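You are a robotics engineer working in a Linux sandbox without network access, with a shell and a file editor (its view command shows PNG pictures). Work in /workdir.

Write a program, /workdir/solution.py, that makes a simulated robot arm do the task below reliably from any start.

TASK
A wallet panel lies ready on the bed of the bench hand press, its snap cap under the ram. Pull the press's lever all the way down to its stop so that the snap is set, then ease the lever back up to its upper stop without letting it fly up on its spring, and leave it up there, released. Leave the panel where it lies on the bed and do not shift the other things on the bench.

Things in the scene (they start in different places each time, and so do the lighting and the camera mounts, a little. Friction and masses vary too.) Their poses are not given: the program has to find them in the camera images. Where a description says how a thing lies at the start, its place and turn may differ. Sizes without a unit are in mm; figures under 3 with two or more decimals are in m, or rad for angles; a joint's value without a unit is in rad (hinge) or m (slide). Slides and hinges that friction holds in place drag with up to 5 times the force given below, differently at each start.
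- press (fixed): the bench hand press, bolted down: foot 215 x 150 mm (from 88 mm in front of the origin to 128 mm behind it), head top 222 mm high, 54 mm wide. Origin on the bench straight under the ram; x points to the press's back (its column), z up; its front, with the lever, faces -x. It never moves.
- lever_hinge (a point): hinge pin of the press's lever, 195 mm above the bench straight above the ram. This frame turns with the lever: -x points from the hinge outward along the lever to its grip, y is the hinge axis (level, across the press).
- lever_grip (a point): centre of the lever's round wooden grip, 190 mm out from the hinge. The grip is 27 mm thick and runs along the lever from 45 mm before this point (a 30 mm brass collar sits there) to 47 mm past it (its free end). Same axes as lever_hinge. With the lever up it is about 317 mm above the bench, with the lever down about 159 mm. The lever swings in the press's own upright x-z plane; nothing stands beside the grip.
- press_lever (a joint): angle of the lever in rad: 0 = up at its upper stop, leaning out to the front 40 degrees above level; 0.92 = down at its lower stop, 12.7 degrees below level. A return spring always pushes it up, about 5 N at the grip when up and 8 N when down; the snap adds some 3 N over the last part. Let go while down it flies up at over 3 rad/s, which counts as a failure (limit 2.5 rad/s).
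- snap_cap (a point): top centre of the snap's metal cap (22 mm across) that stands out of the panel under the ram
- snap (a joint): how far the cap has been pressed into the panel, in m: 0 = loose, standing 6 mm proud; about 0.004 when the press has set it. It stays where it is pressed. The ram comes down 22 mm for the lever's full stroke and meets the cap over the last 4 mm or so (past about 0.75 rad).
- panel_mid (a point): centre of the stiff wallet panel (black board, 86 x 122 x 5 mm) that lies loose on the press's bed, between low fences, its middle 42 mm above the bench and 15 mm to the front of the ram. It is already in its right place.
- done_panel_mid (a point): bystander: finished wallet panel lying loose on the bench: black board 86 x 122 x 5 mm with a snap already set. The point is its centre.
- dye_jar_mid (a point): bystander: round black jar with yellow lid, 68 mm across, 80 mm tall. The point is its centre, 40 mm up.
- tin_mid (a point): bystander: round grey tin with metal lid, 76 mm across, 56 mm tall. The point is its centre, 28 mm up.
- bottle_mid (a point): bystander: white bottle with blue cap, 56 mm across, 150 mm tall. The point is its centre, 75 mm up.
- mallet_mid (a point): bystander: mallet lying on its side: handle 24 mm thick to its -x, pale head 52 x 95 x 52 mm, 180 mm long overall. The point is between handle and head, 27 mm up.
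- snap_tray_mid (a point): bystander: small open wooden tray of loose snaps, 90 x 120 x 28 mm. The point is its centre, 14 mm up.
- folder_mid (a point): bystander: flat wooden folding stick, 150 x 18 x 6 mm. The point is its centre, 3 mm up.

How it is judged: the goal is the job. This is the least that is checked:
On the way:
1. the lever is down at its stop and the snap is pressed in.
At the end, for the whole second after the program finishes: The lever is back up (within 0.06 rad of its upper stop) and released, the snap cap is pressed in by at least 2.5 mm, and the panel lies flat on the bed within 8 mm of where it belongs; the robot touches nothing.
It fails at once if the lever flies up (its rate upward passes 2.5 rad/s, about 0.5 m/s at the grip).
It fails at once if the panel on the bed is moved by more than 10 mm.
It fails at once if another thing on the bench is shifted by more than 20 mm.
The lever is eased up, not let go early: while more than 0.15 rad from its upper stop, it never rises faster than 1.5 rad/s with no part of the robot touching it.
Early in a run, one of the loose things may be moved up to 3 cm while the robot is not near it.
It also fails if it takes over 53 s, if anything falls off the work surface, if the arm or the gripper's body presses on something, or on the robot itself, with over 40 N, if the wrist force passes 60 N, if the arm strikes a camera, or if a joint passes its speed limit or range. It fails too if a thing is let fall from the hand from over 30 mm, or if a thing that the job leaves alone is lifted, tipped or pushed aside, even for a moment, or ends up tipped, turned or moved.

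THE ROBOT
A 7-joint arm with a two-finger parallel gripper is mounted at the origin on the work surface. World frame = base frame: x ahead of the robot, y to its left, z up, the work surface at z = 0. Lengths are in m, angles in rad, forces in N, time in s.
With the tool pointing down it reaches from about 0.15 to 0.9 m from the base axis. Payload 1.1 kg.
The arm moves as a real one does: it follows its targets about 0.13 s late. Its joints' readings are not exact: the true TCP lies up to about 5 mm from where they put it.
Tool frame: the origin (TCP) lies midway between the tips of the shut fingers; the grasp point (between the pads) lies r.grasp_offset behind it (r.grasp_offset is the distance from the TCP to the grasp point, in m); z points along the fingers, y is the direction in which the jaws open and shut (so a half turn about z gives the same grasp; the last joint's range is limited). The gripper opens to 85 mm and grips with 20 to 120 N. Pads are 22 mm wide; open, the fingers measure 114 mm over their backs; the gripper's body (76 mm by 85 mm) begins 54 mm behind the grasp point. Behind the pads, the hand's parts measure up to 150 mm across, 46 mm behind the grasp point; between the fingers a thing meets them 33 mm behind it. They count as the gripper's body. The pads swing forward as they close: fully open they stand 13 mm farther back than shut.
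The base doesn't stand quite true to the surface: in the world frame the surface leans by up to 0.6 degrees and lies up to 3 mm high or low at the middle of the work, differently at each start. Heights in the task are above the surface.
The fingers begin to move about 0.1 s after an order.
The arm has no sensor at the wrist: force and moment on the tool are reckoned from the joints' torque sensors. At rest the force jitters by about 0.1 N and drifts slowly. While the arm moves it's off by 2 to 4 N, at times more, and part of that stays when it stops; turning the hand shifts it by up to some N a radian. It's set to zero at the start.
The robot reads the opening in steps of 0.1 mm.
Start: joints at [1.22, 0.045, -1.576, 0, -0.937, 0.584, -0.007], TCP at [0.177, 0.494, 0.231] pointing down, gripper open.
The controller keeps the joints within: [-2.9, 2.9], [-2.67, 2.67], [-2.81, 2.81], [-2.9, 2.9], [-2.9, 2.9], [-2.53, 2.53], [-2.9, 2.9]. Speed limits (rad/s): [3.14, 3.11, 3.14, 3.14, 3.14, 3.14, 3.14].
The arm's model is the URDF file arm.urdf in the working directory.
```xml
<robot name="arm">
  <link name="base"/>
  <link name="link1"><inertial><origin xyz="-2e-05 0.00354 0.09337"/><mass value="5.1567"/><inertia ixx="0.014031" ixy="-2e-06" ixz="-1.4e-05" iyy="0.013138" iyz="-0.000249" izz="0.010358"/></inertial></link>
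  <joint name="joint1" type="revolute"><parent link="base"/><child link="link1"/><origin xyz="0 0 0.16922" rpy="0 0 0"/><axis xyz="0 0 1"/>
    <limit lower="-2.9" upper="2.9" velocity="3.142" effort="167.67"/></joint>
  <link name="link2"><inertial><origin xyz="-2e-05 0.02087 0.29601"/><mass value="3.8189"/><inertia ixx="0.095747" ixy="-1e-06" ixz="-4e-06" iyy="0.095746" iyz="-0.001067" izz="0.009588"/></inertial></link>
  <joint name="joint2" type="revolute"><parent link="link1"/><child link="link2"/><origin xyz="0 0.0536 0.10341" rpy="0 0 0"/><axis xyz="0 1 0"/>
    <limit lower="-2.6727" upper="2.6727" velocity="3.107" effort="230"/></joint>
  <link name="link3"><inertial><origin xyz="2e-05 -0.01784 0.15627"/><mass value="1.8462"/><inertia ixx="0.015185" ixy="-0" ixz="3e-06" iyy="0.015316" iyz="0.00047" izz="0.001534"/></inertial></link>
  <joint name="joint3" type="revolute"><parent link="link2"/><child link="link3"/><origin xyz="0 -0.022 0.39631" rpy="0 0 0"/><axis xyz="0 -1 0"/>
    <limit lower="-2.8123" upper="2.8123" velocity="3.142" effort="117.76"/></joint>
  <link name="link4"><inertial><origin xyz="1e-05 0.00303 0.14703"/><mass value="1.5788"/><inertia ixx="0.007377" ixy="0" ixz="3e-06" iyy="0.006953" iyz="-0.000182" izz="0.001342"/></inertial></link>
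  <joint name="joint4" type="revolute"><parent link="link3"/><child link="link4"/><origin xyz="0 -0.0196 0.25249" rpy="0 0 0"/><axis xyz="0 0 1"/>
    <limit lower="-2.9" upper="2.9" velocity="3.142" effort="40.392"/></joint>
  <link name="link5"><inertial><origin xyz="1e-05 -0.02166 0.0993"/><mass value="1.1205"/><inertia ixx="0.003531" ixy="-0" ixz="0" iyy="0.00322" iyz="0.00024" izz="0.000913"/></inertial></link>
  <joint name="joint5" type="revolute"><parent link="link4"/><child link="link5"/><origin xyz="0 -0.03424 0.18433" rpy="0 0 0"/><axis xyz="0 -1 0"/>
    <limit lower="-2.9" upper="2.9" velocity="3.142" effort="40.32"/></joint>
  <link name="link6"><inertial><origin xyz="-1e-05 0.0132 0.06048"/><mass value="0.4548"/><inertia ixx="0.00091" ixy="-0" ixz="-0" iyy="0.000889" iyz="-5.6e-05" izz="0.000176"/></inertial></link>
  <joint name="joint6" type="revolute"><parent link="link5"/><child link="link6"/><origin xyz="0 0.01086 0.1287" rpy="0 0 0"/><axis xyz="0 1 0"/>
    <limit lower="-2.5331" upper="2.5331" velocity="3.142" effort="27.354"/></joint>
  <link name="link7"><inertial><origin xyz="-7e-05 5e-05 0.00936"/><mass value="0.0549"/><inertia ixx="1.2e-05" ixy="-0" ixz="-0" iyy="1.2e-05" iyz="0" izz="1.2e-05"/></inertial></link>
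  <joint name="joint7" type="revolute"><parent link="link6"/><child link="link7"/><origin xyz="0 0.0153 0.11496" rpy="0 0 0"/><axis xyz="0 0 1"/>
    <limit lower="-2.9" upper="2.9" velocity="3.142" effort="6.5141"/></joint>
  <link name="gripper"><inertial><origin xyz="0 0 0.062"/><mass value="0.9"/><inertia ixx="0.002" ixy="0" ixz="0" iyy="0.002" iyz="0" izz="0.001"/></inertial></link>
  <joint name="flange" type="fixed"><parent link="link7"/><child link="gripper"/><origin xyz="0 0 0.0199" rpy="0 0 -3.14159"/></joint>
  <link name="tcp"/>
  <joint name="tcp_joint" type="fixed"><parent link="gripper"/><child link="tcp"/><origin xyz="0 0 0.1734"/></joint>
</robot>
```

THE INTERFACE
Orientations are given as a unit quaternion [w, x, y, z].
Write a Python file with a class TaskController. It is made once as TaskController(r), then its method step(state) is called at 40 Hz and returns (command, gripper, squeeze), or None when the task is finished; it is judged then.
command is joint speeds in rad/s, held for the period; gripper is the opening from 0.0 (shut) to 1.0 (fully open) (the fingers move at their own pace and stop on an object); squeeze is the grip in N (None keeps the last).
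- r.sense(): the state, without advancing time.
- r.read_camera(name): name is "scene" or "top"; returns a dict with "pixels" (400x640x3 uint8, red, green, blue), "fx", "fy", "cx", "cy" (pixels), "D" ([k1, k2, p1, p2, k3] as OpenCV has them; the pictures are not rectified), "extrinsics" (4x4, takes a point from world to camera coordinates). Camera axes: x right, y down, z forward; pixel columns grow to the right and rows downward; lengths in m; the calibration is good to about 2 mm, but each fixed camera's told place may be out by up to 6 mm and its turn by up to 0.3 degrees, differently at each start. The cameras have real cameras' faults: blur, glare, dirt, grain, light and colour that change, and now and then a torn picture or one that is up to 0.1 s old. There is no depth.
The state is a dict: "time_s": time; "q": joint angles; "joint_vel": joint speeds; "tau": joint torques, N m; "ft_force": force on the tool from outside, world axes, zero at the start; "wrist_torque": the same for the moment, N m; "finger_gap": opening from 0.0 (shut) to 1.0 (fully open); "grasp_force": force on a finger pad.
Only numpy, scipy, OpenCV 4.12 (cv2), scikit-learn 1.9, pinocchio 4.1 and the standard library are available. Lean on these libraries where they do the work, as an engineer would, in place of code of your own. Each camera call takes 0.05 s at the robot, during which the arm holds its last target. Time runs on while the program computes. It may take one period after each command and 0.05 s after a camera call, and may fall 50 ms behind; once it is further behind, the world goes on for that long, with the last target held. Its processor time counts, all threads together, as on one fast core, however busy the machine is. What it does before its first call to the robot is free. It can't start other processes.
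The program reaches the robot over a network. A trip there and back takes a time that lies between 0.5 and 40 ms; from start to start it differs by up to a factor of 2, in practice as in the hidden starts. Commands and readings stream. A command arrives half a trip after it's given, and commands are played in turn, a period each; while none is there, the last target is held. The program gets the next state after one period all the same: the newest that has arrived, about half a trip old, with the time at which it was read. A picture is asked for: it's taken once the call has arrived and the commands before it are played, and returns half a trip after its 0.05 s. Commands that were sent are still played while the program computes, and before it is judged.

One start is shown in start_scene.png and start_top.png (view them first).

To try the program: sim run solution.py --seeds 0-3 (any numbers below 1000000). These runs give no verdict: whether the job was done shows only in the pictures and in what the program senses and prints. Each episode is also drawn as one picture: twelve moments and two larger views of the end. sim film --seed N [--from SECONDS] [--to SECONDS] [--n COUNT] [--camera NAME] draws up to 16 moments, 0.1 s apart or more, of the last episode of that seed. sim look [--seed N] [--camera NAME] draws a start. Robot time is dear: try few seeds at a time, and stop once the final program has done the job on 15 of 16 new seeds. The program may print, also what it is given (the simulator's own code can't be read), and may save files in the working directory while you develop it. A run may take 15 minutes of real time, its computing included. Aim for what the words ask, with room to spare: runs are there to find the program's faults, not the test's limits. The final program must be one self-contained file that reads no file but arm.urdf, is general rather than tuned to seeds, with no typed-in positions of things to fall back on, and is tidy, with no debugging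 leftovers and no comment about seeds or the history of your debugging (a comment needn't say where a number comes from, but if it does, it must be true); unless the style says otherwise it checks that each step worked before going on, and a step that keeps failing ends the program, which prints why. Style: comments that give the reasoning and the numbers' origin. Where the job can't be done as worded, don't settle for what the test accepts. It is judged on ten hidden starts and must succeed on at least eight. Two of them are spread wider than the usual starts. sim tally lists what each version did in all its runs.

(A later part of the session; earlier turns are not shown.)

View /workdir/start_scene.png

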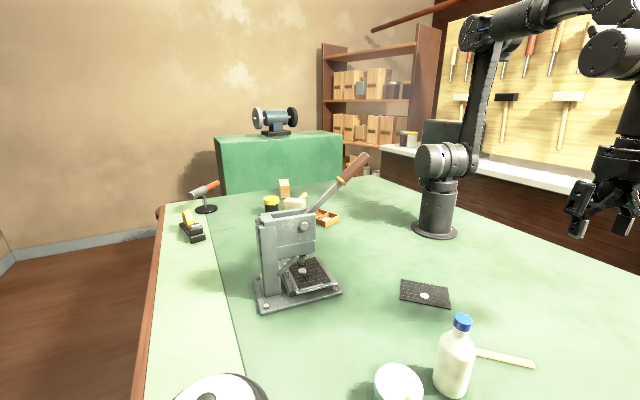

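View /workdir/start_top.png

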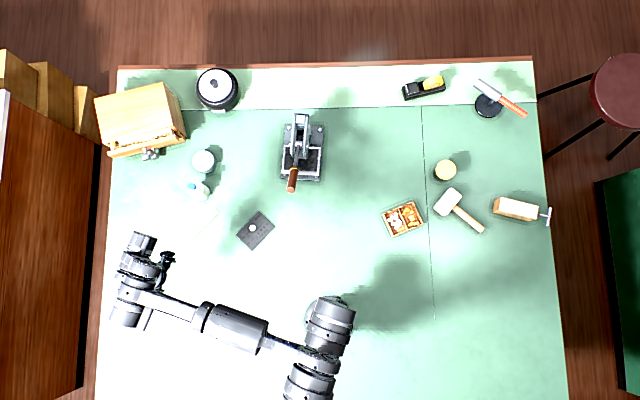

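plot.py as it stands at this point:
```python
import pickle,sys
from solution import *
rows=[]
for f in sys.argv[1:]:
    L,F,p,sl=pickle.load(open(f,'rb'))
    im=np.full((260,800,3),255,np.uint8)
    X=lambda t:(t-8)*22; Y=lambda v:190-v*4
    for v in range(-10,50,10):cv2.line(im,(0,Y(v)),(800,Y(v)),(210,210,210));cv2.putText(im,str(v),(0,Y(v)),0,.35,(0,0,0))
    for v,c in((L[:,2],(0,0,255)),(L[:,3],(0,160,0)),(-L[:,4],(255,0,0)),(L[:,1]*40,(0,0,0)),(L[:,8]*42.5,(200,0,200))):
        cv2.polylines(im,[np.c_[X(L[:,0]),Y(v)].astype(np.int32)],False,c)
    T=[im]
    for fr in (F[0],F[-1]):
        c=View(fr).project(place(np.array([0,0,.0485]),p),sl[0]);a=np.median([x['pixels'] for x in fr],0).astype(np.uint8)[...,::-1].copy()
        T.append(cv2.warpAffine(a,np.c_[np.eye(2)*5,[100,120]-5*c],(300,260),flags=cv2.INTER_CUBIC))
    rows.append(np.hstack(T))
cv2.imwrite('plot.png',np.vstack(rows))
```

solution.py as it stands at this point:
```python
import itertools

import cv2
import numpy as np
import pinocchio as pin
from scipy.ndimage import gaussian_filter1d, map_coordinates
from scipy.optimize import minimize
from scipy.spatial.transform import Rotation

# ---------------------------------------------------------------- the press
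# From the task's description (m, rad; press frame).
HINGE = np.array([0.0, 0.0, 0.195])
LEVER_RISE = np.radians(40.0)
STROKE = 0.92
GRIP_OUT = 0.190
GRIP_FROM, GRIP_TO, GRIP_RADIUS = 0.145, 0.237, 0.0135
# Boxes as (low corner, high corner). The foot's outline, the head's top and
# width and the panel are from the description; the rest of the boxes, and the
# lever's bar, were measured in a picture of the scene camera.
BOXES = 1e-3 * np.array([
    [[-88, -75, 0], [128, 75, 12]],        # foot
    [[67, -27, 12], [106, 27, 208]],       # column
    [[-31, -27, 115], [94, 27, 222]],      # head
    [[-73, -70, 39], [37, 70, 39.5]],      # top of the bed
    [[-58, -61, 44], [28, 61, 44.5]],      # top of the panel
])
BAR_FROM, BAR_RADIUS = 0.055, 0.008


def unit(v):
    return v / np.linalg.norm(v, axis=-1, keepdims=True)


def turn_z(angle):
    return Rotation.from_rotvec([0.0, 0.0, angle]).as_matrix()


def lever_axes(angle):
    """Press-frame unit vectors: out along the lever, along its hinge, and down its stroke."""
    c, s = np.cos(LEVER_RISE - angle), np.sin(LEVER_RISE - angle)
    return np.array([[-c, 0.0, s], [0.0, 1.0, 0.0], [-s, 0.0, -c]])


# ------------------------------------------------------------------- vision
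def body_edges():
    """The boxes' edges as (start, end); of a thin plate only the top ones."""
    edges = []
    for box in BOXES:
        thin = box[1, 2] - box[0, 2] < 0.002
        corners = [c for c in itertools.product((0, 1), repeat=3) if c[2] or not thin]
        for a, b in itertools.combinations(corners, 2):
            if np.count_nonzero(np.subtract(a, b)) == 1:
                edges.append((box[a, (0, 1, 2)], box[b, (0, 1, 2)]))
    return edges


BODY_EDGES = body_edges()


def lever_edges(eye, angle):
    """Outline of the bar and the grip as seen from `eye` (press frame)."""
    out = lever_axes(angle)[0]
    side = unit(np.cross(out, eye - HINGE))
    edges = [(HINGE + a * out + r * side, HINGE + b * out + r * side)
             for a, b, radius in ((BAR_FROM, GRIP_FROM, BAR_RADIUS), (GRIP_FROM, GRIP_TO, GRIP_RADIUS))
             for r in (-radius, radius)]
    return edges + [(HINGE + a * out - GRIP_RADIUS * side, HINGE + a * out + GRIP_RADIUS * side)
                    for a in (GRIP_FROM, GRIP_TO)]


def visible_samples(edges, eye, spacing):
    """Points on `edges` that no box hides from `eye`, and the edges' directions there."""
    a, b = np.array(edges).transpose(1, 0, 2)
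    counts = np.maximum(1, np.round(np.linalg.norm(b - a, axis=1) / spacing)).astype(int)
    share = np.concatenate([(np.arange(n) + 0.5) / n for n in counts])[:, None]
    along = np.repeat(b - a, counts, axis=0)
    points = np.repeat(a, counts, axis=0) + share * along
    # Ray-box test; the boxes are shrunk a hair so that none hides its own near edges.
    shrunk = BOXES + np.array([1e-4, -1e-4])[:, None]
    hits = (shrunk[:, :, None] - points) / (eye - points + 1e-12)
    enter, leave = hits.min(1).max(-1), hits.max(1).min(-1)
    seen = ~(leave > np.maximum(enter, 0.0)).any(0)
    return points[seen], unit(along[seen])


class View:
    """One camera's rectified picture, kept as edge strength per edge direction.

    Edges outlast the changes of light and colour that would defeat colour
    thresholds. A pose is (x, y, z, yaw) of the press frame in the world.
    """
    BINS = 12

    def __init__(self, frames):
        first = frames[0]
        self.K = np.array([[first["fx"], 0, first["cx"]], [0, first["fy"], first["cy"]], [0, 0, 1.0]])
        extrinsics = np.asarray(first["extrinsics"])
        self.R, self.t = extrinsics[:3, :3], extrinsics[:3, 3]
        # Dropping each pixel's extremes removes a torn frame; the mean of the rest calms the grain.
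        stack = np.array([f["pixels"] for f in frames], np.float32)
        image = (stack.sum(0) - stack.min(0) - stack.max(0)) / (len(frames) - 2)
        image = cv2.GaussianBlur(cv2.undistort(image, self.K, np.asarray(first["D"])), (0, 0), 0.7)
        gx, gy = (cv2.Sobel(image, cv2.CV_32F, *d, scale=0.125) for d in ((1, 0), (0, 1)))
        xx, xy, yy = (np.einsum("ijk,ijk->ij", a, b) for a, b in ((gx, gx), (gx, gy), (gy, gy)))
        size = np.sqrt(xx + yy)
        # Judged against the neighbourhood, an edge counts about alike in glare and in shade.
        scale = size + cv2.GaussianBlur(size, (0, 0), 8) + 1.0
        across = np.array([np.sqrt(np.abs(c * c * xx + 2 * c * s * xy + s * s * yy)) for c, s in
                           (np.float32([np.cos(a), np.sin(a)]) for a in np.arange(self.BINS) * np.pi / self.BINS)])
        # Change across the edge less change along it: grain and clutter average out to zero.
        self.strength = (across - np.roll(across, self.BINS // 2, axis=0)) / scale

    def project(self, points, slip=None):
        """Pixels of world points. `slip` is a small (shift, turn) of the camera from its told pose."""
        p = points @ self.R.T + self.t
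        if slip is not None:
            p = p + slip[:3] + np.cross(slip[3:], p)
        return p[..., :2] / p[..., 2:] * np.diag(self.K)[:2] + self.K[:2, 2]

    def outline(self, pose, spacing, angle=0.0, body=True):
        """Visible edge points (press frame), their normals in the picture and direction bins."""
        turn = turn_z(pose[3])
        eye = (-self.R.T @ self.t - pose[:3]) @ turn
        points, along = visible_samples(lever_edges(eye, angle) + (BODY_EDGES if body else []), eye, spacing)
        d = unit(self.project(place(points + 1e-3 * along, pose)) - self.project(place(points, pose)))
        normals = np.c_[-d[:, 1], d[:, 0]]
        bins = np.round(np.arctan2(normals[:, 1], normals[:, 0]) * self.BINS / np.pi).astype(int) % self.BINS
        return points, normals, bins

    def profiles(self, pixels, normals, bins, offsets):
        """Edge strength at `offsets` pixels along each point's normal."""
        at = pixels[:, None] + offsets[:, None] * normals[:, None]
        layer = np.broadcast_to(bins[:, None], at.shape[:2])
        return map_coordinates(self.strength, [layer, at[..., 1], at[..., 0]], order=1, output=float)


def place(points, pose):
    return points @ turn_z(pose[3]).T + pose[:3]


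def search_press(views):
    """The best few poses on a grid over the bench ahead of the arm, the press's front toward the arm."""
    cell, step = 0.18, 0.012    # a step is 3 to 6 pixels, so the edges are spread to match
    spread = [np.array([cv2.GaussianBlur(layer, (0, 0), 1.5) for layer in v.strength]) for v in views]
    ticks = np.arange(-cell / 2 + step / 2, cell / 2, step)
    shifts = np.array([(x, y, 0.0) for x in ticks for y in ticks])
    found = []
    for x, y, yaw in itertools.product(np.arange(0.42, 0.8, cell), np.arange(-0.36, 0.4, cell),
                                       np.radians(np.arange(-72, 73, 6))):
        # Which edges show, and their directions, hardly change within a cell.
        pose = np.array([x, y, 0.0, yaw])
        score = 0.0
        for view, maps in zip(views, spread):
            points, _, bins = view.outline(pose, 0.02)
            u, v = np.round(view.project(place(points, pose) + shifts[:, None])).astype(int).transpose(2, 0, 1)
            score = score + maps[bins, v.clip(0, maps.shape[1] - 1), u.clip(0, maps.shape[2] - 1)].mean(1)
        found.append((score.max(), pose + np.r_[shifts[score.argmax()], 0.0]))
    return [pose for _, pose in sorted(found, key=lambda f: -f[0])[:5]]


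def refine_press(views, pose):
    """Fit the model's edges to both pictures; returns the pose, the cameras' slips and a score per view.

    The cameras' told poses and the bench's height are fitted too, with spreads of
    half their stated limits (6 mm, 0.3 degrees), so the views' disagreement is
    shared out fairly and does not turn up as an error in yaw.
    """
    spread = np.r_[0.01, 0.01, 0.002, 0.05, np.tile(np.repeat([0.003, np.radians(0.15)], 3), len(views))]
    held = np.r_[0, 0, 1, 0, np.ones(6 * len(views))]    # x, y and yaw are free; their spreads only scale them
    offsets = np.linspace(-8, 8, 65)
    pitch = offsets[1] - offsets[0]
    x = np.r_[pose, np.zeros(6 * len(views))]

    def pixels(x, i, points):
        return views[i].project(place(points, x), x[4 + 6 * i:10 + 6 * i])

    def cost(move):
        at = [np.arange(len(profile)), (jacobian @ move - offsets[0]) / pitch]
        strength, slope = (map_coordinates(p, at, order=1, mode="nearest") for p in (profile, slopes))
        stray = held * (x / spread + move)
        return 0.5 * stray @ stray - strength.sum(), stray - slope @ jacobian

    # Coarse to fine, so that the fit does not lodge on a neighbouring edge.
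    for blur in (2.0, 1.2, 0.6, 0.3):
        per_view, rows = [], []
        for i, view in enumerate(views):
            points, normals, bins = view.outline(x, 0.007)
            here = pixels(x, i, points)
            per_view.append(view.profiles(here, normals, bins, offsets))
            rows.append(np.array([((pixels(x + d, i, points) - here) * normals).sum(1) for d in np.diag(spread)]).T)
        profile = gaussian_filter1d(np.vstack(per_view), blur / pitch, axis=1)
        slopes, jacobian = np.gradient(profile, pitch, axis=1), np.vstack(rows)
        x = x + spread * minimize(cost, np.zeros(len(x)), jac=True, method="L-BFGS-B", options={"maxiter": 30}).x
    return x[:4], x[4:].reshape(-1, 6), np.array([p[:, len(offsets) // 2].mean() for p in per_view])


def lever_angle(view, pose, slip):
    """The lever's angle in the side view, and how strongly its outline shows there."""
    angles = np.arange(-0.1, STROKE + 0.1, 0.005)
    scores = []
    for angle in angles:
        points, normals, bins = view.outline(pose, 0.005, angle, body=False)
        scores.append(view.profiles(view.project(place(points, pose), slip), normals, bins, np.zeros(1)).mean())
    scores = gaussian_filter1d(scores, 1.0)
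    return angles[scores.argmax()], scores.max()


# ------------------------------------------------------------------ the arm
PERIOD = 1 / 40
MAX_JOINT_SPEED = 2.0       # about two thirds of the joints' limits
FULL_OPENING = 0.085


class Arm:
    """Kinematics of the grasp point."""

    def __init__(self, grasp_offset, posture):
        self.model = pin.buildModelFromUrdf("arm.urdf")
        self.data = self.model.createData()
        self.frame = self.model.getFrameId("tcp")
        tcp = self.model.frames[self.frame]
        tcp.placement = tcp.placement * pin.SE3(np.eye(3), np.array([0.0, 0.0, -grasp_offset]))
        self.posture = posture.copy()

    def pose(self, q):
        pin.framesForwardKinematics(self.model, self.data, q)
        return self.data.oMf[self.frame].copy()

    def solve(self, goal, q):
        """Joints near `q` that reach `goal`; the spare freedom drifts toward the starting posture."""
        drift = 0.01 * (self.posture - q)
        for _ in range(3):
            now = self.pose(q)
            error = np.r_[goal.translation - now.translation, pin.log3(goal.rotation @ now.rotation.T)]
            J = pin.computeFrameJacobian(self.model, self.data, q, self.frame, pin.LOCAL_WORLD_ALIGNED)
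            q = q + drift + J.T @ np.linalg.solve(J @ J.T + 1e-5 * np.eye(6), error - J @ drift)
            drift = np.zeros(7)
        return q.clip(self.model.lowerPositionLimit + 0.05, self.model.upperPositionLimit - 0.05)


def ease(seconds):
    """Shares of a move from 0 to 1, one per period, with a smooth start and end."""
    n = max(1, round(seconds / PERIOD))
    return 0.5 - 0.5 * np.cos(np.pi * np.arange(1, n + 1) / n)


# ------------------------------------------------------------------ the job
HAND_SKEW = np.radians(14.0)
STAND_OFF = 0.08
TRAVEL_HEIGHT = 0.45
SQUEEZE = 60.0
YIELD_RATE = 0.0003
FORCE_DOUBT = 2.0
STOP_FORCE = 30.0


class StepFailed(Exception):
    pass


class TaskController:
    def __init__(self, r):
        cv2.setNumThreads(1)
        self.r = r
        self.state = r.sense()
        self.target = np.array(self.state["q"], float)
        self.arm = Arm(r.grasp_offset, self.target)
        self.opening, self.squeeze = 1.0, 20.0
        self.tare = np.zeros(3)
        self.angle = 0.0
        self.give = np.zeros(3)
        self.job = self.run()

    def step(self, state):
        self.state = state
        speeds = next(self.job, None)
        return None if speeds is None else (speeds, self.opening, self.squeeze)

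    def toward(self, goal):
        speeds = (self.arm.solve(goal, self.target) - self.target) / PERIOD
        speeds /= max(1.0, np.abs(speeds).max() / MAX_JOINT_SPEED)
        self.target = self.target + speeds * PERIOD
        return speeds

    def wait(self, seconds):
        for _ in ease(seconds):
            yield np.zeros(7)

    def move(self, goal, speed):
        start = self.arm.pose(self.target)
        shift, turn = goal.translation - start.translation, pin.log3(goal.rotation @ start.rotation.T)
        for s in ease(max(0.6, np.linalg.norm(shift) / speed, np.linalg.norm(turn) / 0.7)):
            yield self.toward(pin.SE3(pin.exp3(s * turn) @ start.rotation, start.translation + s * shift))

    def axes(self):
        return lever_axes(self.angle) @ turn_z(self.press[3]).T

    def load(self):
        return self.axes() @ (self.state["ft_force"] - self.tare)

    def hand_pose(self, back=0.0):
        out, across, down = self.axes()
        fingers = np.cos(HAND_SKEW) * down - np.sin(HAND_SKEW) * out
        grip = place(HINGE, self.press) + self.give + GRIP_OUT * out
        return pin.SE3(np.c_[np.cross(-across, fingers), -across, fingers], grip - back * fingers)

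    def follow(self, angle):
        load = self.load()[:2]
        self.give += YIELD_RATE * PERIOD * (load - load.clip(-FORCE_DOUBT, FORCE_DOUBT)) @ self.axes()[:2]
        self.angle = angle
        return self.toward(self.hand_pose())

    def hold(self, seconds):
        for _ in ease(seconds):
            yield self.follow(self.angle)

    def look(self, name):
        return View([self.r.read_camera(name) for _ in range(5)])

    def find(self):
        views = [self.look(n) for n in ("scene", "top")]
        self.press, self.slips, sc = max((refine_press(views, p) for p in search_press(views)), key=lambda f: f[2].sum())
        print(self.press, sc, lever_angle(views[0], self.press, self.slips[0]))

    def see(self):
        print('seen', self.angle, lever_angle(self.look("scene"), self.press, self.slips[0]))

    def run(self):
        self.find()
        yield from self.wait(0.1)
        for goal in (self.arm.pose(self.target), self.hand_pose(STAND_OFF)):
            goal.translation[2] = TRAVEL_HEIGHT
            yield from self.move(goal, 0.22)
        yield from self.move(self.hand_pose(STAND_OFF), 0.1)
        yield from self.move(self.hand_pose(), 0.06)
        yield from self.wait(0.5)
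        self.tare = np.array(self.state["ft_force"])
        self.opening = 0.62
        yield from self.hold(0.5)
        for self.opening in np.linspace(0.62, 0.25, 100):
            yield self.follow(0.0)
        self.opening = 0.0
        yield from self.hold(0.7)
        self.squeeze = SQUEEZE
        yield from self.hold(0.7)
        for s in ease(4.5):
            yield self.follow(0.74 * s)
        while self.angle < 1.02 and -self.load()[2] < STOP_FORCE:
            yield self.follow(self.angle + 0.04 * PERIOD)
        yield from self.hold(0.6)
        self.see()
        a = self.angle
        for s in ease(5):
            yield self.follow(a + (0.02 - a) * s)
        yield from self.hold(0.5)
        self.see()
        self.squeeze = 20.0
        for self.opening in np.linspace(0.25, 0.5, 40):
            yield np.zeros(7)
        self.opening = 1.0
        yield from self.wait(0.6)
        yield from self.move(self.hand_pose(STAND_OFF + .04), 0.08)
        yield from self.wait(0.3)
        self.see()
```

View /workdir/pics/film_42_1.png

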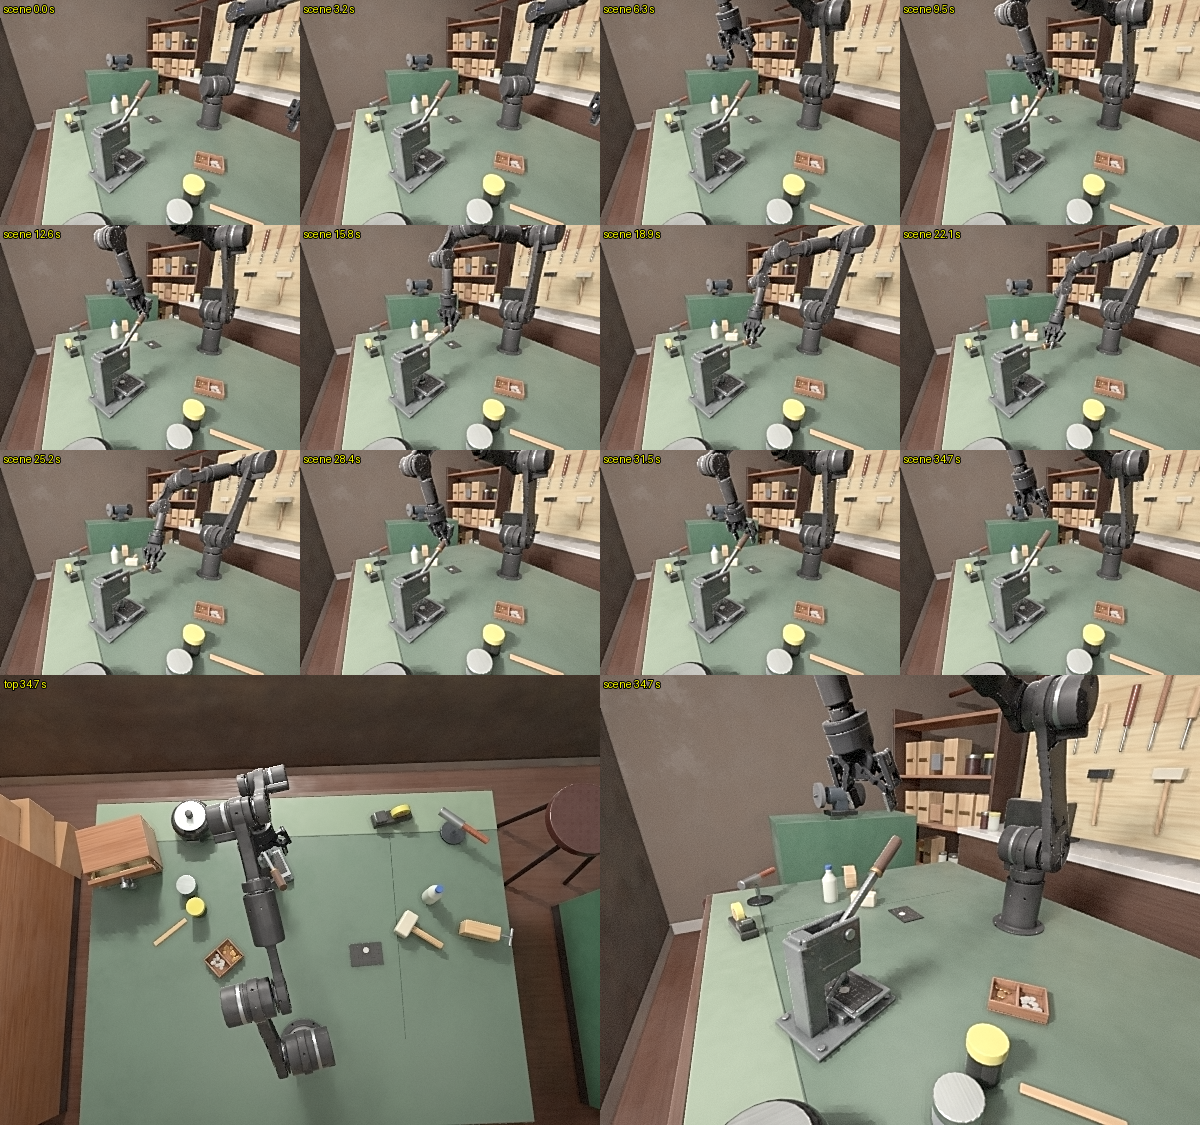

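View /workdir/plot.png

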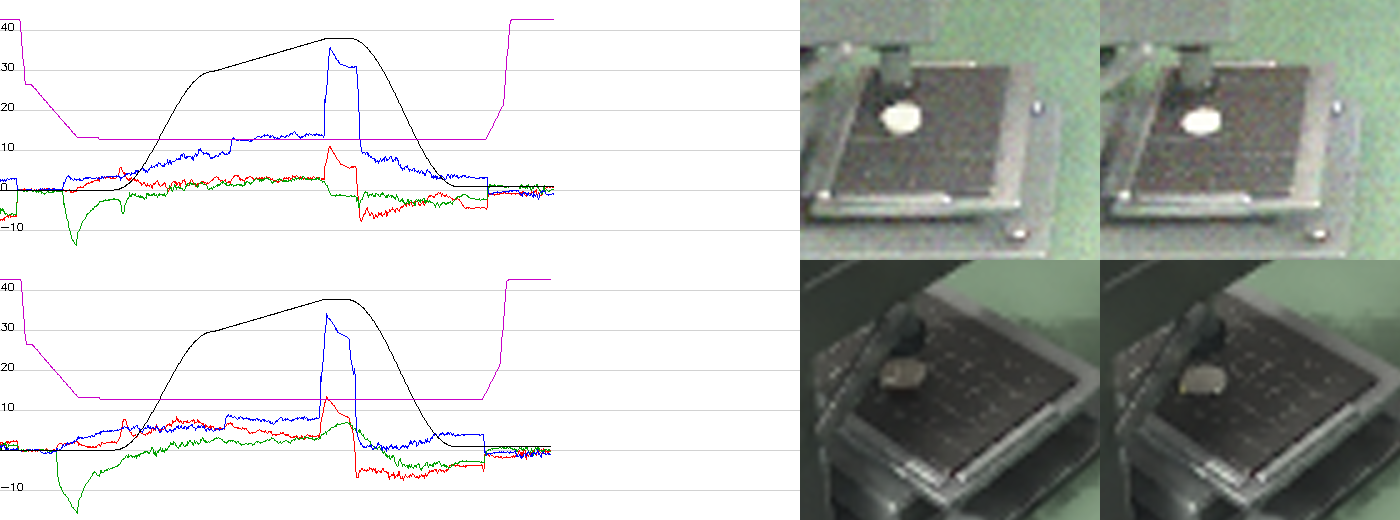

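```bash
cd /workdir; python3 - <<'E'
head='''"""Set a snap with the bench hand press.

The press is found by fitting an edge model to both cameras. The hand takes the
lever's grip from both sides, so the spring cannot get it away, and turns with it
about the hinge while giving way to forces across the stroke. Both stops are
found by feel, and the side camera cross-checks the lever's angle.
"""
'''
c=open('ctl.py').read();c=c[:c.index('# ------------------------------------------------------------------ the job')]
job='''# ------------------------------------------------------------------ the job
# Set this far off square to the lever, the hand is upright at mid-stroke and leans 26 degrees at most.
HAND_SKEW = LEVER_RISE - STROKE / 2
STAND_OFF = 0.08            # this far back, the fingertips are about 5 cm clear of the grip
TRAVEL_HEIGHT = 0.45        # the raised lever's end is 0.36 m high
CLOSING_SQUEEZE = 20.0      # the gripper's least, for while only one pad may be touching
HOLDING_SQUEEZE = 60.0      # two pads then carry 36 N even if friction is as low as 0.3

# Giving way, in m/s per N, along the lever and along its hinge. Sideways the arm was
# measured at about 7 N/mm, so a load fades in 0.25 s: slow enough for the 0.13 s lag.
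YIELD_RATE = np.array([0.0004, 0.0006])
FORCE_DOUBT = 2.0           # a smaller load may be the force estimate's own error
BUMP_FORCE = 15.0           # well over the 2 to 4 N that moving alone puts on the estimate
OVERLOAD = 45.0             # leaves room for the lag under the wrist's 60 N limit

# The ram meets the cap at 0.75 rad and the stop is at 0.92. From this angle, between
# the two, the snap's drag is already part of the load and a further rise is the stop.
FEEL_DOWN_FROM = 0.85
FEEL_UP_FROM = 0.05
CREEP_SPEED = 0.035         # rad/s: under 1 mm at the grip during the arm's lag
LOWER_STOP_RISE, UPPER_STOP_RISE = 14.0, 6.0    # N: firm on the snap, a touch at the top
STOP_WINDOW = 0.1           # rad: 19 mm at the grip, for camera error, arm error and slip
SEEN_TOLERANCE = 0.05       # rad: 3 to 4 pixels at the grip in the side view
# Mean edge strength was 0.25 or more for true fits of the press and under 0.1 for false ones.
CLEAR_SCORE = 0.16


class StepFailed(Exception):
    pass


class TaskController:
    """The job is a generator that yields the joint speeds for one period at a time."""

    def __init__(self, r):
        cv2.setNumThreads(1)
        self.r = r
        self.state = r.sense()
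        self.target = np.array(self.state["q"], float)      # where the speeds sent so far lead
        self.arm = Arm(r.grasp_offset, self.target)
        self.opening, self.squeeze = 1.0, CLOSING_SQUEEZE
        self.tare = np.zeros(3)
        self.press = None           # (x, y, z, yaw)
        self.side_slip = None       # the side camera's fitted slip
        self.seen_up = 0.0          # what the side camera reads with the lever up
        self.angle = 0.0            # lever angle that the hand is sent to
        self.give = np.zeros(3)     # correction to the hinge's place, learnt by feel
        self.job = self.run()

    def step(self, state):
        self.state = state
        try:
            speeds = next(self.job, None)
        except StepFailed as why:
            print(f"Gave up: {why}")
            return None
        return None if speeds is None else (speeds, self.opening, self.squeeze)

    # ---- sensing
    def look(self, name):
        return View([self.r.read_camera(name) for _ in range(5)])

    def check_lever(self, expected):
        """Fail if the side camera clearly shows the lever at another angle."""
        angle, score = lever_angle(self.look("scene"), self.press, self.side_slip)
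        angle -= self.seen_up
        if score < CLEAR_SCORE:
            print("The camera does not show the lever clearly; going by feel alone.")
        elif abs(angle - expected) > SEEN_TOLERANCE:
            raise StepFailed(f"the camera shows the lever at {angle:.2f} rad, not at {expected:.2f}")
        else:
            print(f"The camera shows the lever at {angle:.2f} rad.")

    def axes(self):
        """The lever's axes (out, along the hinge, down the stroke) as rows, in the world."""
        return lever_axes(self.angle) @ turn_z(self.press[3]).T

    def load(self):
        """Force on the hand in the lever's axes."""
        return self.axes() @ (self.state["ft_force"] - self.tare)

    def zero_force(self):
        """Come to rest and drop the offset that moving leaves in the force estimate."""
        yield from self.wait(0.4)
        self.tare = np.array(self.state["ft_force"])

    def check_grip(self):
        gap = self.state["finger_gap"] * FULL_OPENING
        if abs(gap - 2 * GRIP_RADIUS) > 0.006 or self.state["grasp_force"] < HOLDING_SQUEEZE / 3:
            raise StepFailed(f"the fingers do not hold the grip (gap {1000 * gap:.0f} mm)")

    def guarded(self, motion, limit, what):
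        """Run `motion`, but break it off if the load passes `limit`."""
        for speeds in motion:
            yield speeds
            if np.linalg.norm(self.load()) > limit:
                raise StepFailed(f"over {limit:.0f} N on the hand while {what}")

    # ---- moving
    def toward(self, goal):
        speeds = (self.arm.solve(goal, self.target) - self.target) / PERIOD
        speeds /= max(1.0, np.abs(speeds).max() / MAX_JOINT_SPEED)
        self.target = self.target + speeds * PERIOD
        return speeds

    def wait(self, seconds):
        for _ in ease(seconds):
            yield np.zeros(7)

    def move(self, goal, speed):
        """Go straight to `goal` at a mean of at most `speed` m/s and 0.7 rad/s."""
        start = self.arm.pose(self.target)
        shift, turn = goal.translation - start.translation, pin.log3(goal.rotation @ start.rotation.T)
        for s in ease(max(0.6, np.linalg.norm(shift) / speed, np.linalg.norm(turn) / 0.7)):
            yield self.toward(pin.SE3(pin.exp3(s * turn) @ start.rotation, start.translation + s * shift))

    def travel(self, pose):
        """Go to the place over `pose` at the travel height."""
        yield from self.move(pin.SE3(pose.rotation, np.r_[pose.translation[:2], TRAVEL_HEIGHT]), 0.22)

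    def hand_pose(self, back=0.0):
        """The hand on the grip, or `back` from it, with its jaws along the hinge."""
        out, across, down = self.axes()
        fingers = np.cos(HAND_SKEW) * down - np.sin(HAND_SKEW) * out
        grip = place(HINGE, self.press) + self.give + GRIP_OUT * out
        return pin.SE3(np.c_[np.cross(-across, fingers), -across, fingers], grip - back * fingers)

    def follow(self, angle):
        """One period on the lever's arc, giving way in the two directions in which it cannot move."""
        load = self.load()[:2]
        self.give += (YIELD_RATE * PERIOD * (load - load.clip(-FORCE_DOUBT, FORCE_DOUBT))) @ self.axes()[:2]
        self.angle = angle
        return self.toward(self.hand_pose())

    def swing(self, angle, seconds):
        start = self.angle
        for s in ease(seconds):
            yield self.follow(start + s * (angle - start))

    def hold(self, seconds):
        yield from self.swing(self.angle, seconds)

    def feel_for_stop(self, stop, rise):
        """Creep toward the stop at angle `stop` until the resistance has grown by `rise`."""
        way = 1.0 if stop > 0 else -1.0
        felt = [-way * self.load()[2]]
        # The median stands for the spring, the drag and the estimate's offset, whatever they are.
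        while felt[-1] < np.median(felt) + rise:
            if way * (self.angle - stop) > STOP_WINDOW:
                raise StepFailed(f"no stop was felt near {stop:.2f} rad")
            yield self.follow(self.angle + way * CREEP_SPEED * PERIOD)
            felt.append(-way * self.load()[2])
        print(f"Stop felt at {self.angle:.2f} rad.")

    # ---- the steps
    def find_press(self):
        for _ in range(3):
            views = [self.look(name) for name in ("scene", "top")]
            fits = [refine_press(views, pose) for pose in search_press(views)]
            pose, slips, scores = max(fits, key=lambda fit: fit[2].mean())
            angle, _ = lever_angle(views[0], pose, slips[0])
            yield from self.wait(0.1)
            if scores.mean() > CLEAR_SCORE:
                self.press, self.side_slip = pose, slips[0]
                self.angle, self.give = 0.0, np.zeros(3)
                # The spring holds the lever at 0 now, so a small reading is the camera's bias.
                self.seen_up = angle if abs(angle) < SEEN_TOLERANCE else 0.0
                return
        raise StepFailed(f"the press was not found in the pictures (best score {scores.mean():.2f})")

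    def take_grip(self):
        yield from self.travel(self.hand_pose(STAND_OFF))
        yield from self.move(self.hand_pose(STAND_OFF), 0.1)
        yield from self.zero_force()
        yield from self.guarded(self.move(self.hand_pose(), 0.05), BUMP_FORCE, "reaching for the grip")
        yield from self.zero_force()
        miss = self.arm.pose(np.array(self.state["q"])).translation - self.hand_pose().translation
        if np.linalg.norm(miss) > GRIP_RADIUS / 2:
            raise StepFailed("the arm did not reach the grip")
        # Close fast to 13 mm from each side of the grip, then slowly, so that the
        # hand has time to centre itself when one pad touches first.
        self.opening = 0.62
        yield from self.hold(0.4)
        for self.opening in np.linspace(0.62, 0.25, 100):
            yield self.follow(self.angle)
        self.opening = 0.0
        yield from self.hold(0.5)
        self.squeeze = HOLDING_SQUEEZE
        yield from self.hold(0.5)
        self.check_grip()

    def pull_down(self):
        """At the lower stop the ram has made its full stroke, and that sets the snap."""
        yield from self.swing(FEEL_DOWN_FROM, 4.5)
        yield from self.feel_for_stop(STROKE, LOWER_STOP_RISE)
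        yield from self.hold(0.5)
        self.check_grip()
        self.check_lever(STROKE)

    def ease_up(self):
        # At most 0.4 rad/s, a quarter of the rate that counts as letting go.
        yield from self.swing(FEEL_UP_FROM, 4.0)
        yield from self.feel_for_stop(0.0, UPPER_STOP_RISE)

    def let_go(self):
        self.squeeze = CLOSING_SQUEEZE
        for self.opening in np.linspace(np.clip(self.state["finger_gap"], 0.0, 1.0), 1.0, 40):
            yield np.zeros(7)
        yield from self.wait(0.3)
        if self.state["finger_gap"] < 0.8:
            raise StepFailed("the fingers did not open")
        yield from self.move(self.hand_pose(1.5 * STAND_OFF), 0.1)
        yield from self.wait(0.2)

    def run(self):
        lookout = self.arm.pose(self.target)    # from here the arm hides the press from neither camera
        for last_try in (False, True):
            yield from self.find_press()
            yield from self.travel(lookout)
            try:
                yield from self.take_grip()
                break
            except StepFailed as why:
                yield from self.let_go()
                if last_try:
                    raise
                print(f"Looking again: {why}")
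                yield from self.travel(self.hand_pose(STAND_OFF))
                yield from self.travel(lookout)

        # The lever is eased up and released whether or not the pull worked.
        while True:
            fault = None
            for motion in (self.guarded(self.pull_down(), OVERLOAD, "pulling the lever"), self.ease_up()):
                try:
                    yield from motion
                except StepFailed as why:
                    fault = fault or why
            # Another stroke and the release take up to 22 s of the 53 allowed.
            if fault is None or self.state["time_s"] > 31.0:
                break
            print(f"Pulling again: {fault}")
        yield from self.let_go()
        if fault:
            raise fault
        self.check_lever(0.0)
        print("Done: the lever was pulled to its stop and is back up, released.")
'''
open('solution.py','w').write(head+open('vis.py').read()+c+job)
E
cat solution.py log.py > dev.py; sim run dev.py --seeds 9,16,25,28 | tee run.log; python3 plot.py $(grep -o '/workdir/logs.*' run.log)
```

View /workdir/plot.png

```text
seed 9: stopped at 31.01 s: the program stopped with an error, or used up its computing time (31.01 s, 2.16 s of it while the program computed)
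  peaks (forces smoothed over 0.04 s; joint_speed as a share of its limit): {'wrist_N': 30.73, 'joint_speed': 0.24}
  printed:
    Traceback (most recent call last):
      File "/workdir/dev.py", line 515, in step
        n='/workdir/logs/%.4f_%.4f.pk'%tuple(s.press[:2]);pickle.dump((np.array(L),s.F,s.press,s.slips),open(n,'wb'));print(n)
                                                                                               ^^^^^^^
    AttributeError: 'TaskController' object has no attribute 'slips'
    Stop felt at 0.94 rad.
    The camera shows the lever at 0.93 rad.
    Stop felt at -0.03 rad.
    The camera shows the lever at -0.01 rad.
    Done: the lever was pulled to its stop and is back up, released.
seed 16: stopped at 29.43 s: the program stopped with an error, or used up its computing time (29.43 s, 2.02 s of it while the program computed)
  peaks (forces smoothed over 0.04 s; joint_speed as a share of its limit): {'wrist_N': 31.46, 'joint_speed': 0.27}
  printed:
    Traceback (most recent call last):
      File "/workdir/dev.py", line 515, in step
        n='/workdir/logs/%.4f_%.4f.pk'%tuple(s.press[:2]);pickle.dump((np.array(L),s.F,s.press,s.slips),open(n,'wb'));print(n)
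                                                                                               ^^^^^^^
    AttributeError: 'TaskController' object has no attribute 'slips'
    Stop felt at 0.93 rad.
    The camera shows the lever at 0.92 rad.
    Stop felt at -0.02 rad.
    The camera shows the lever at 0.00 rad.
    Done: the lever was pulled to its stop and is back up, released.
seed 25: stopped at 32.07 s: the program stopped with an error, or used up its computing time (32.07 s, 2.01 s of it while the program computed)
  peaks (forces smoothed over 0.04 s; joint_speed as a share of its limit): {'wrist_N': 29.68, 'joint_speed': 0.26}
  printed:
    Traceback (most recent call last):
      File "/workdir/dev.py", line 515, in step
        n='/workdir/logs/%.4f_%.4f.pk'%tuple(s.press[:2]);pickle.dump((np.array(L),s.F,s.press,s.slips),open(n,'wb'));print(n)
                                                                                               ^^^^^^^
    AttributeError: 'TaskController' object has no attribute 'slips'
    Stop felt at 0.96 rad.
    The camera shows the lever at 0.93 rad.
    Stop felt at -0.03 rad.
    The camera shows the lever at -0.01 rad.
    Done: the lever was pulled to its stop and is back up, released.
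seed 28: stopped at 30.62 s: the program stopped with an error, or used up its computing time (30.62 s, 1.94 s of it while the program computed)
  peaks (forces smoothed over 0.04 s; joint_speed as a share of its limit): {'wrist_N': 30.26, 'joint_speed': 0.22}
  printed:
    Traceback (most recent call last):
      File "/workdir/dev.py", line 515, in step
        n='/workdir/logs/%.4f_%.4f.pk'%tuple(s.press[:2]);pickle.dump((np.array(L),s.F,s.press,s.slips),open(n,'wb'));print(n)
                                                                                               ^^^^^^^
    AttributeError: 'TaskController' object has no attribute 'slips'
    Stop felt at 0.97 rad.
    The camera shows the lever at 0.92 rad.
    Stop felt at -0.02 rad.
    The camera shows the lever at 0.01 rad.
    Done: the lever was pulled to its stop and is back up, released.
seed 9 drawn, picture: /workdir/pics/film_46_9.png
seed 16 drawn, picture: /workdir/pics/film_46_16.png
seed 25 drawn, picture: /workdir/pics/film_46_25.png
seed 28 drawn, picture: /workdir/pics/film_46_28.png
4 run
Traceback (most recent call last):
  File "/workdir/plot.py", line 5, in <module>
    L,F,p,sl=pickle.load(open(f,'rb'))
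                         ~~~~^^^^^^^^
FileNotFoundError: [Errno 2] No such file or directory: "/workdir/logs/%.4f_%.4f.pk'%tuple(s.press[:2]);pickle.dump((np.array(L),s.F,s.press,s.slips),open(n,'wb'));print(n)"
```

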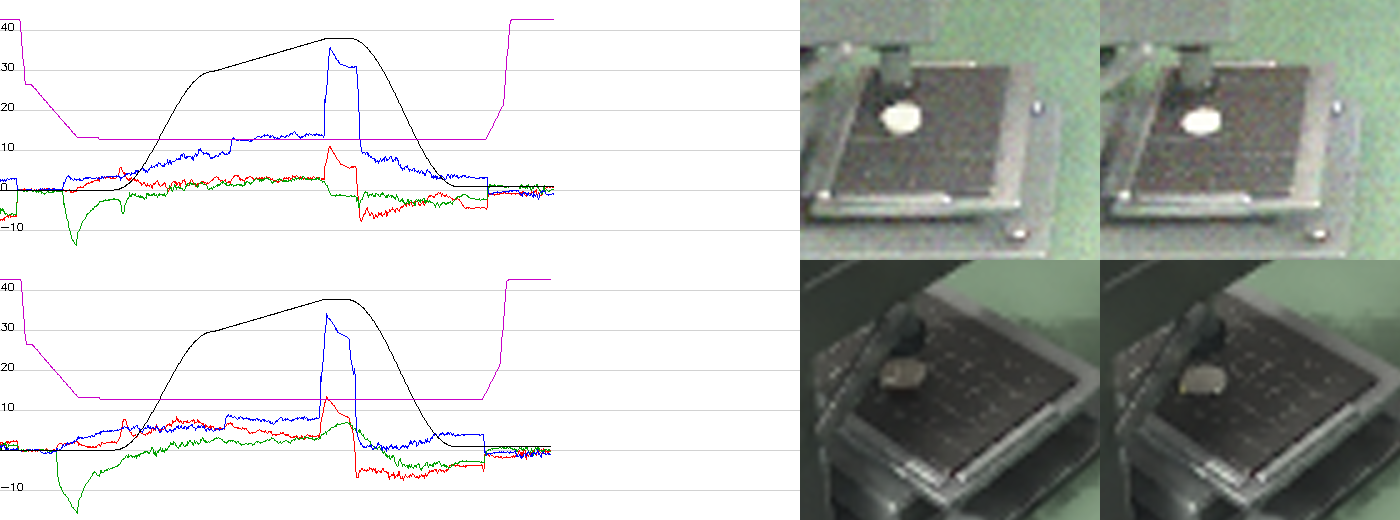

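```bash
cd /workdir; sed -i 's/s\.slips/[s.side_slip]/' log.py; sed -i 's/"time_s"\] > 31.0/"time_s"] > 30.0/' solution.py; cat solution.py log.py > dev.py
inj(){ cat dev.py > inj.py; cat >> inj.py <<E
    def find_press(s):
        first=s.press is None
        yield from _T.find_press(s)
        if first: s.give=turn_z(s.press[3])@np.array($1)
E
sim run inj.py --seeds $2; }
(inj "[.012,.012,.008]" 2; inj "[-.012,-.012,-.008]" 3; inj "[0,.045,0]" 4) | tee run.log; python3 plot.py $(grep -o '/workdir/logs/[0-9].*' run.log)
```

View /workdir/plot.png

```text
seed 2: ran (32.32 s, 2.18 s of it while the program computed)
  peaks (forces smoothed over 0.04 s; joint_speed as a share of its limit): {'wrist_N': 30.73, 'joint_speed': 0.25}
  printed:
    Stop felt at 0.88 rad.
    The camera shows the lever at 0.93 rad.
    Stop felt at -0.09 rad.
    The camera shows the lever at 0.00 rad.
    Done: the lever was pulled to its stop and is back up, released.
    /workdir/logs/0.6943_-0.1078.pk
seed 2 drawn, picture: /workdir/pics/film_47_2.png
1 run
seed 3: ran (31.88 s, 2.23 s of it while the program computed)
  peaks (forces smoothed over 0.04 s; joint_speed as a share of its limit): {'wrist_N': 31.7, 'joint_speed': 0.25}
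  printed:
    Stop felt at 0.95 rad.
    The camera shows the lever at 0.91 rad.
    Stop felt at -0.01 rad.
    The camera shows the lever at 0.00 rad.
    Done: the lever was pulled to its stop and is back up, released.
    /workdir/logs/0.6137_-0.0318.pk
seed 3 drawn, picture: /workdir/pics/film_48_3.png
1 run
seed 4: ran (16.12 s, 2.08 s of it while the program computed)
  peaks (forces smoothed over 0.04 s; joint_speed as a share of its limit): {'wrist_N': 39.7, 'joint_speed': 0.25}
  printed:
    Gave up: the fingers did not open
    /workdir/logs/0.6797_-0.0721.pk
seed 4 drawn, picture: /workdir/pics/film_49_4.png
1 run
```

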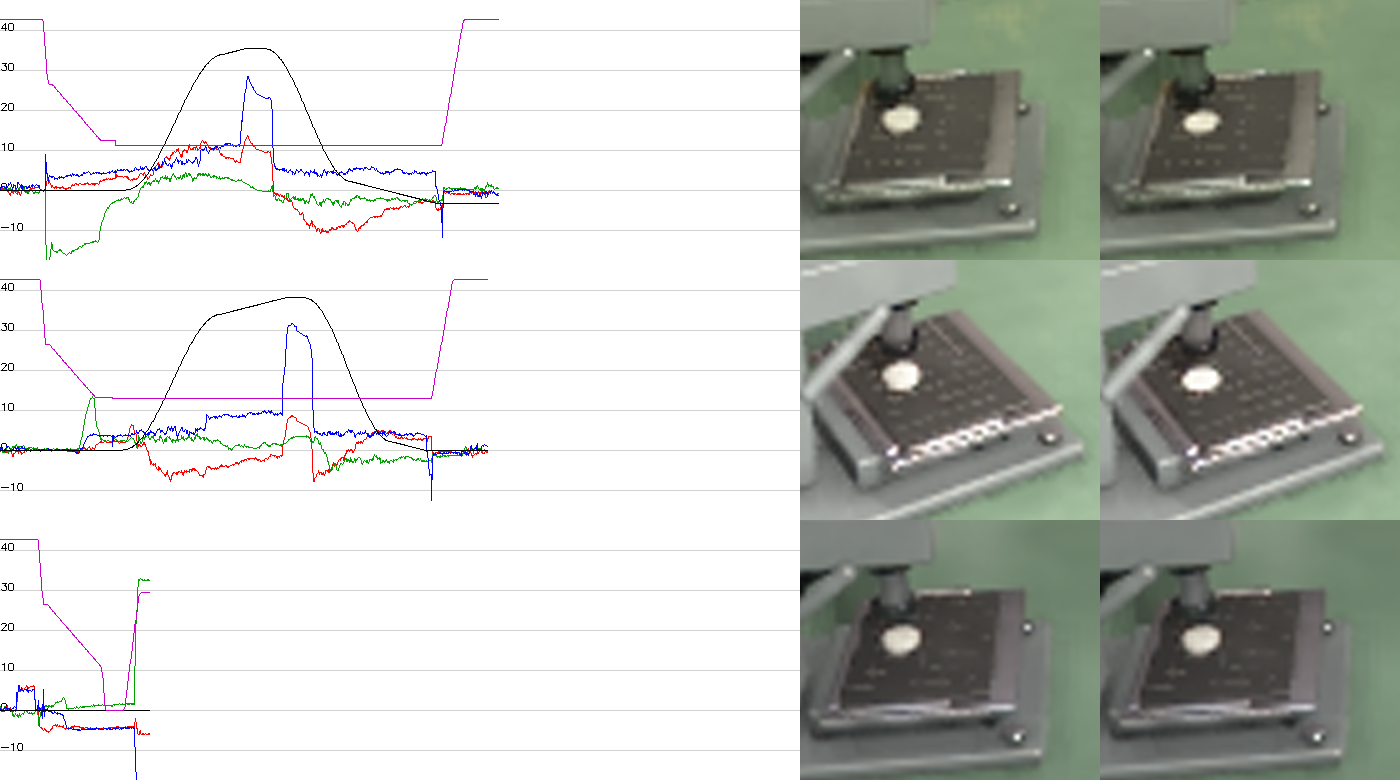

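```bash
cd /workdir; python3 - <<'E'
t=open('solution.py').read()
def rep(a,b):
    global t
    assert t.count(a)==1,a
    t=t.replace(a,b)
rep("STAND_OFF = 0.08            # this far back, the fingertips are about 5 cm clear of the grip\n",
"""# The grip lies this far behind the grasp point, 23 mm from the fingertips and about 10 mm
# clear of the palm: too deep only nudges the lever, too shallow could let it out.
GRASP_DEPTH = 0.004
STAND_OFF = 0.08            # this far back, the fingertips are over 4 cm clear of the grip
""")
rep("grip - back * fingers","grip + (GRASP_DEPTH - back) * fingers")
rep("FEEL_DOWN_FROM = 0.85","FEEL_DOWN_FROM = 0.83")
rep("take up to 22 s","take up to 23 s")
rep("""        self.squeeze = CLOSING_SQUEEZE
        for self""","""        self.squeeze = CLOSING_SQUEEZE
        if self.state["finger_gap"] * FULL_OPENING < GRIP_RADIUS:
            # Shut on nothing, the fingers may be beside the lever and would open against it.
            yield from self.move(self.hand_pose(STAND_OFF), 0.1)
        for self""")
open('solution.py','w').write(t)
E
cat solution.py log.py > dev.py
inj(){ cat dev.py > inj.py; cat >> inj.py <<E
    def find_press(s):
        first=s.press is None
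        yield from _T.find_press(s)
        if first: s.give=turn_z(s.press[3])@np.array($1)
E
sim run inj.py --seeds $2; }
(inj "[.012,.012,.008]" 2; inj "[-.012,-.012,-.008]" 3; inj "[0,.045,0]" 4) | tee run.log; python3 plot.py $(grep -o '/workdir/logs/[0-9].*' run.log)
```

View /workdir/plot.png

```text
seed 2: ran (32.97 s, 2.2 s of it while the program computed)
  peaks (forces smoothed over 0.04 s; joint_speed as a share of its limit): {'wrist_N': 31.18, 'joint_speed': 0.25}
  printed:
    Stop felt at 0.89 rad.
    The camera shows the lever at 0.93 rad.
    Stop felt at -0.09 rad.
    The camera shows the lever at 0.00 rad.
    Done: the lever was pulled to its stop and is back up, released.
    /workdir/logs/0.6943_-0.1078.pk
seed 2 drawn, picture: /workdir/pics/film_50_2.png
1 run
seed 3: ran (32.47 s, 2.24 s of it while the program computed)
  peaks (forces smoothed over 0.04 s; joint_speed as a share of its limit): {'wrist_N': 31.92, 'joint_speed': 0.25}
  printed:
    Stop felt at 0.95 rad.
    The camera shows the lever at 0.91 rad.
    Stop felt at -0.01 rad.
    The camera shows the lever at 0.00 rad.
    Done: the lever was pulled to its stop and is back up, released.
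    /workdir/logs/0.6137_-0.0318.pk
seed 3 drawn, picture: /workdir/pics/film_51_3.png
1 run
seed 4: ran (52.47 s, 4.31 s of it while the program computed)
  peaks (forces smoothed over 0.04 s; joint_speed as a share of its limit): {'wrist_N': 26.88, 'joint_speed': 0.26}
  printed:
    Looking again: the fingers do not hold the grip (gap 0 mm)
    Stop felt at 0.95 rad.
    The camera shows the lever at 0.92 rad.
    Stop felt at -0.02 rad.
    The camera shows the lever at -0.01 rad.
    Done: the lever was pulled to its stop and is back up, released.
    /workdir/logs/0.6796_-0.0720.pk
seed 4 drawn, picture: /workdir/pics/film_52_4.png
1 run
```

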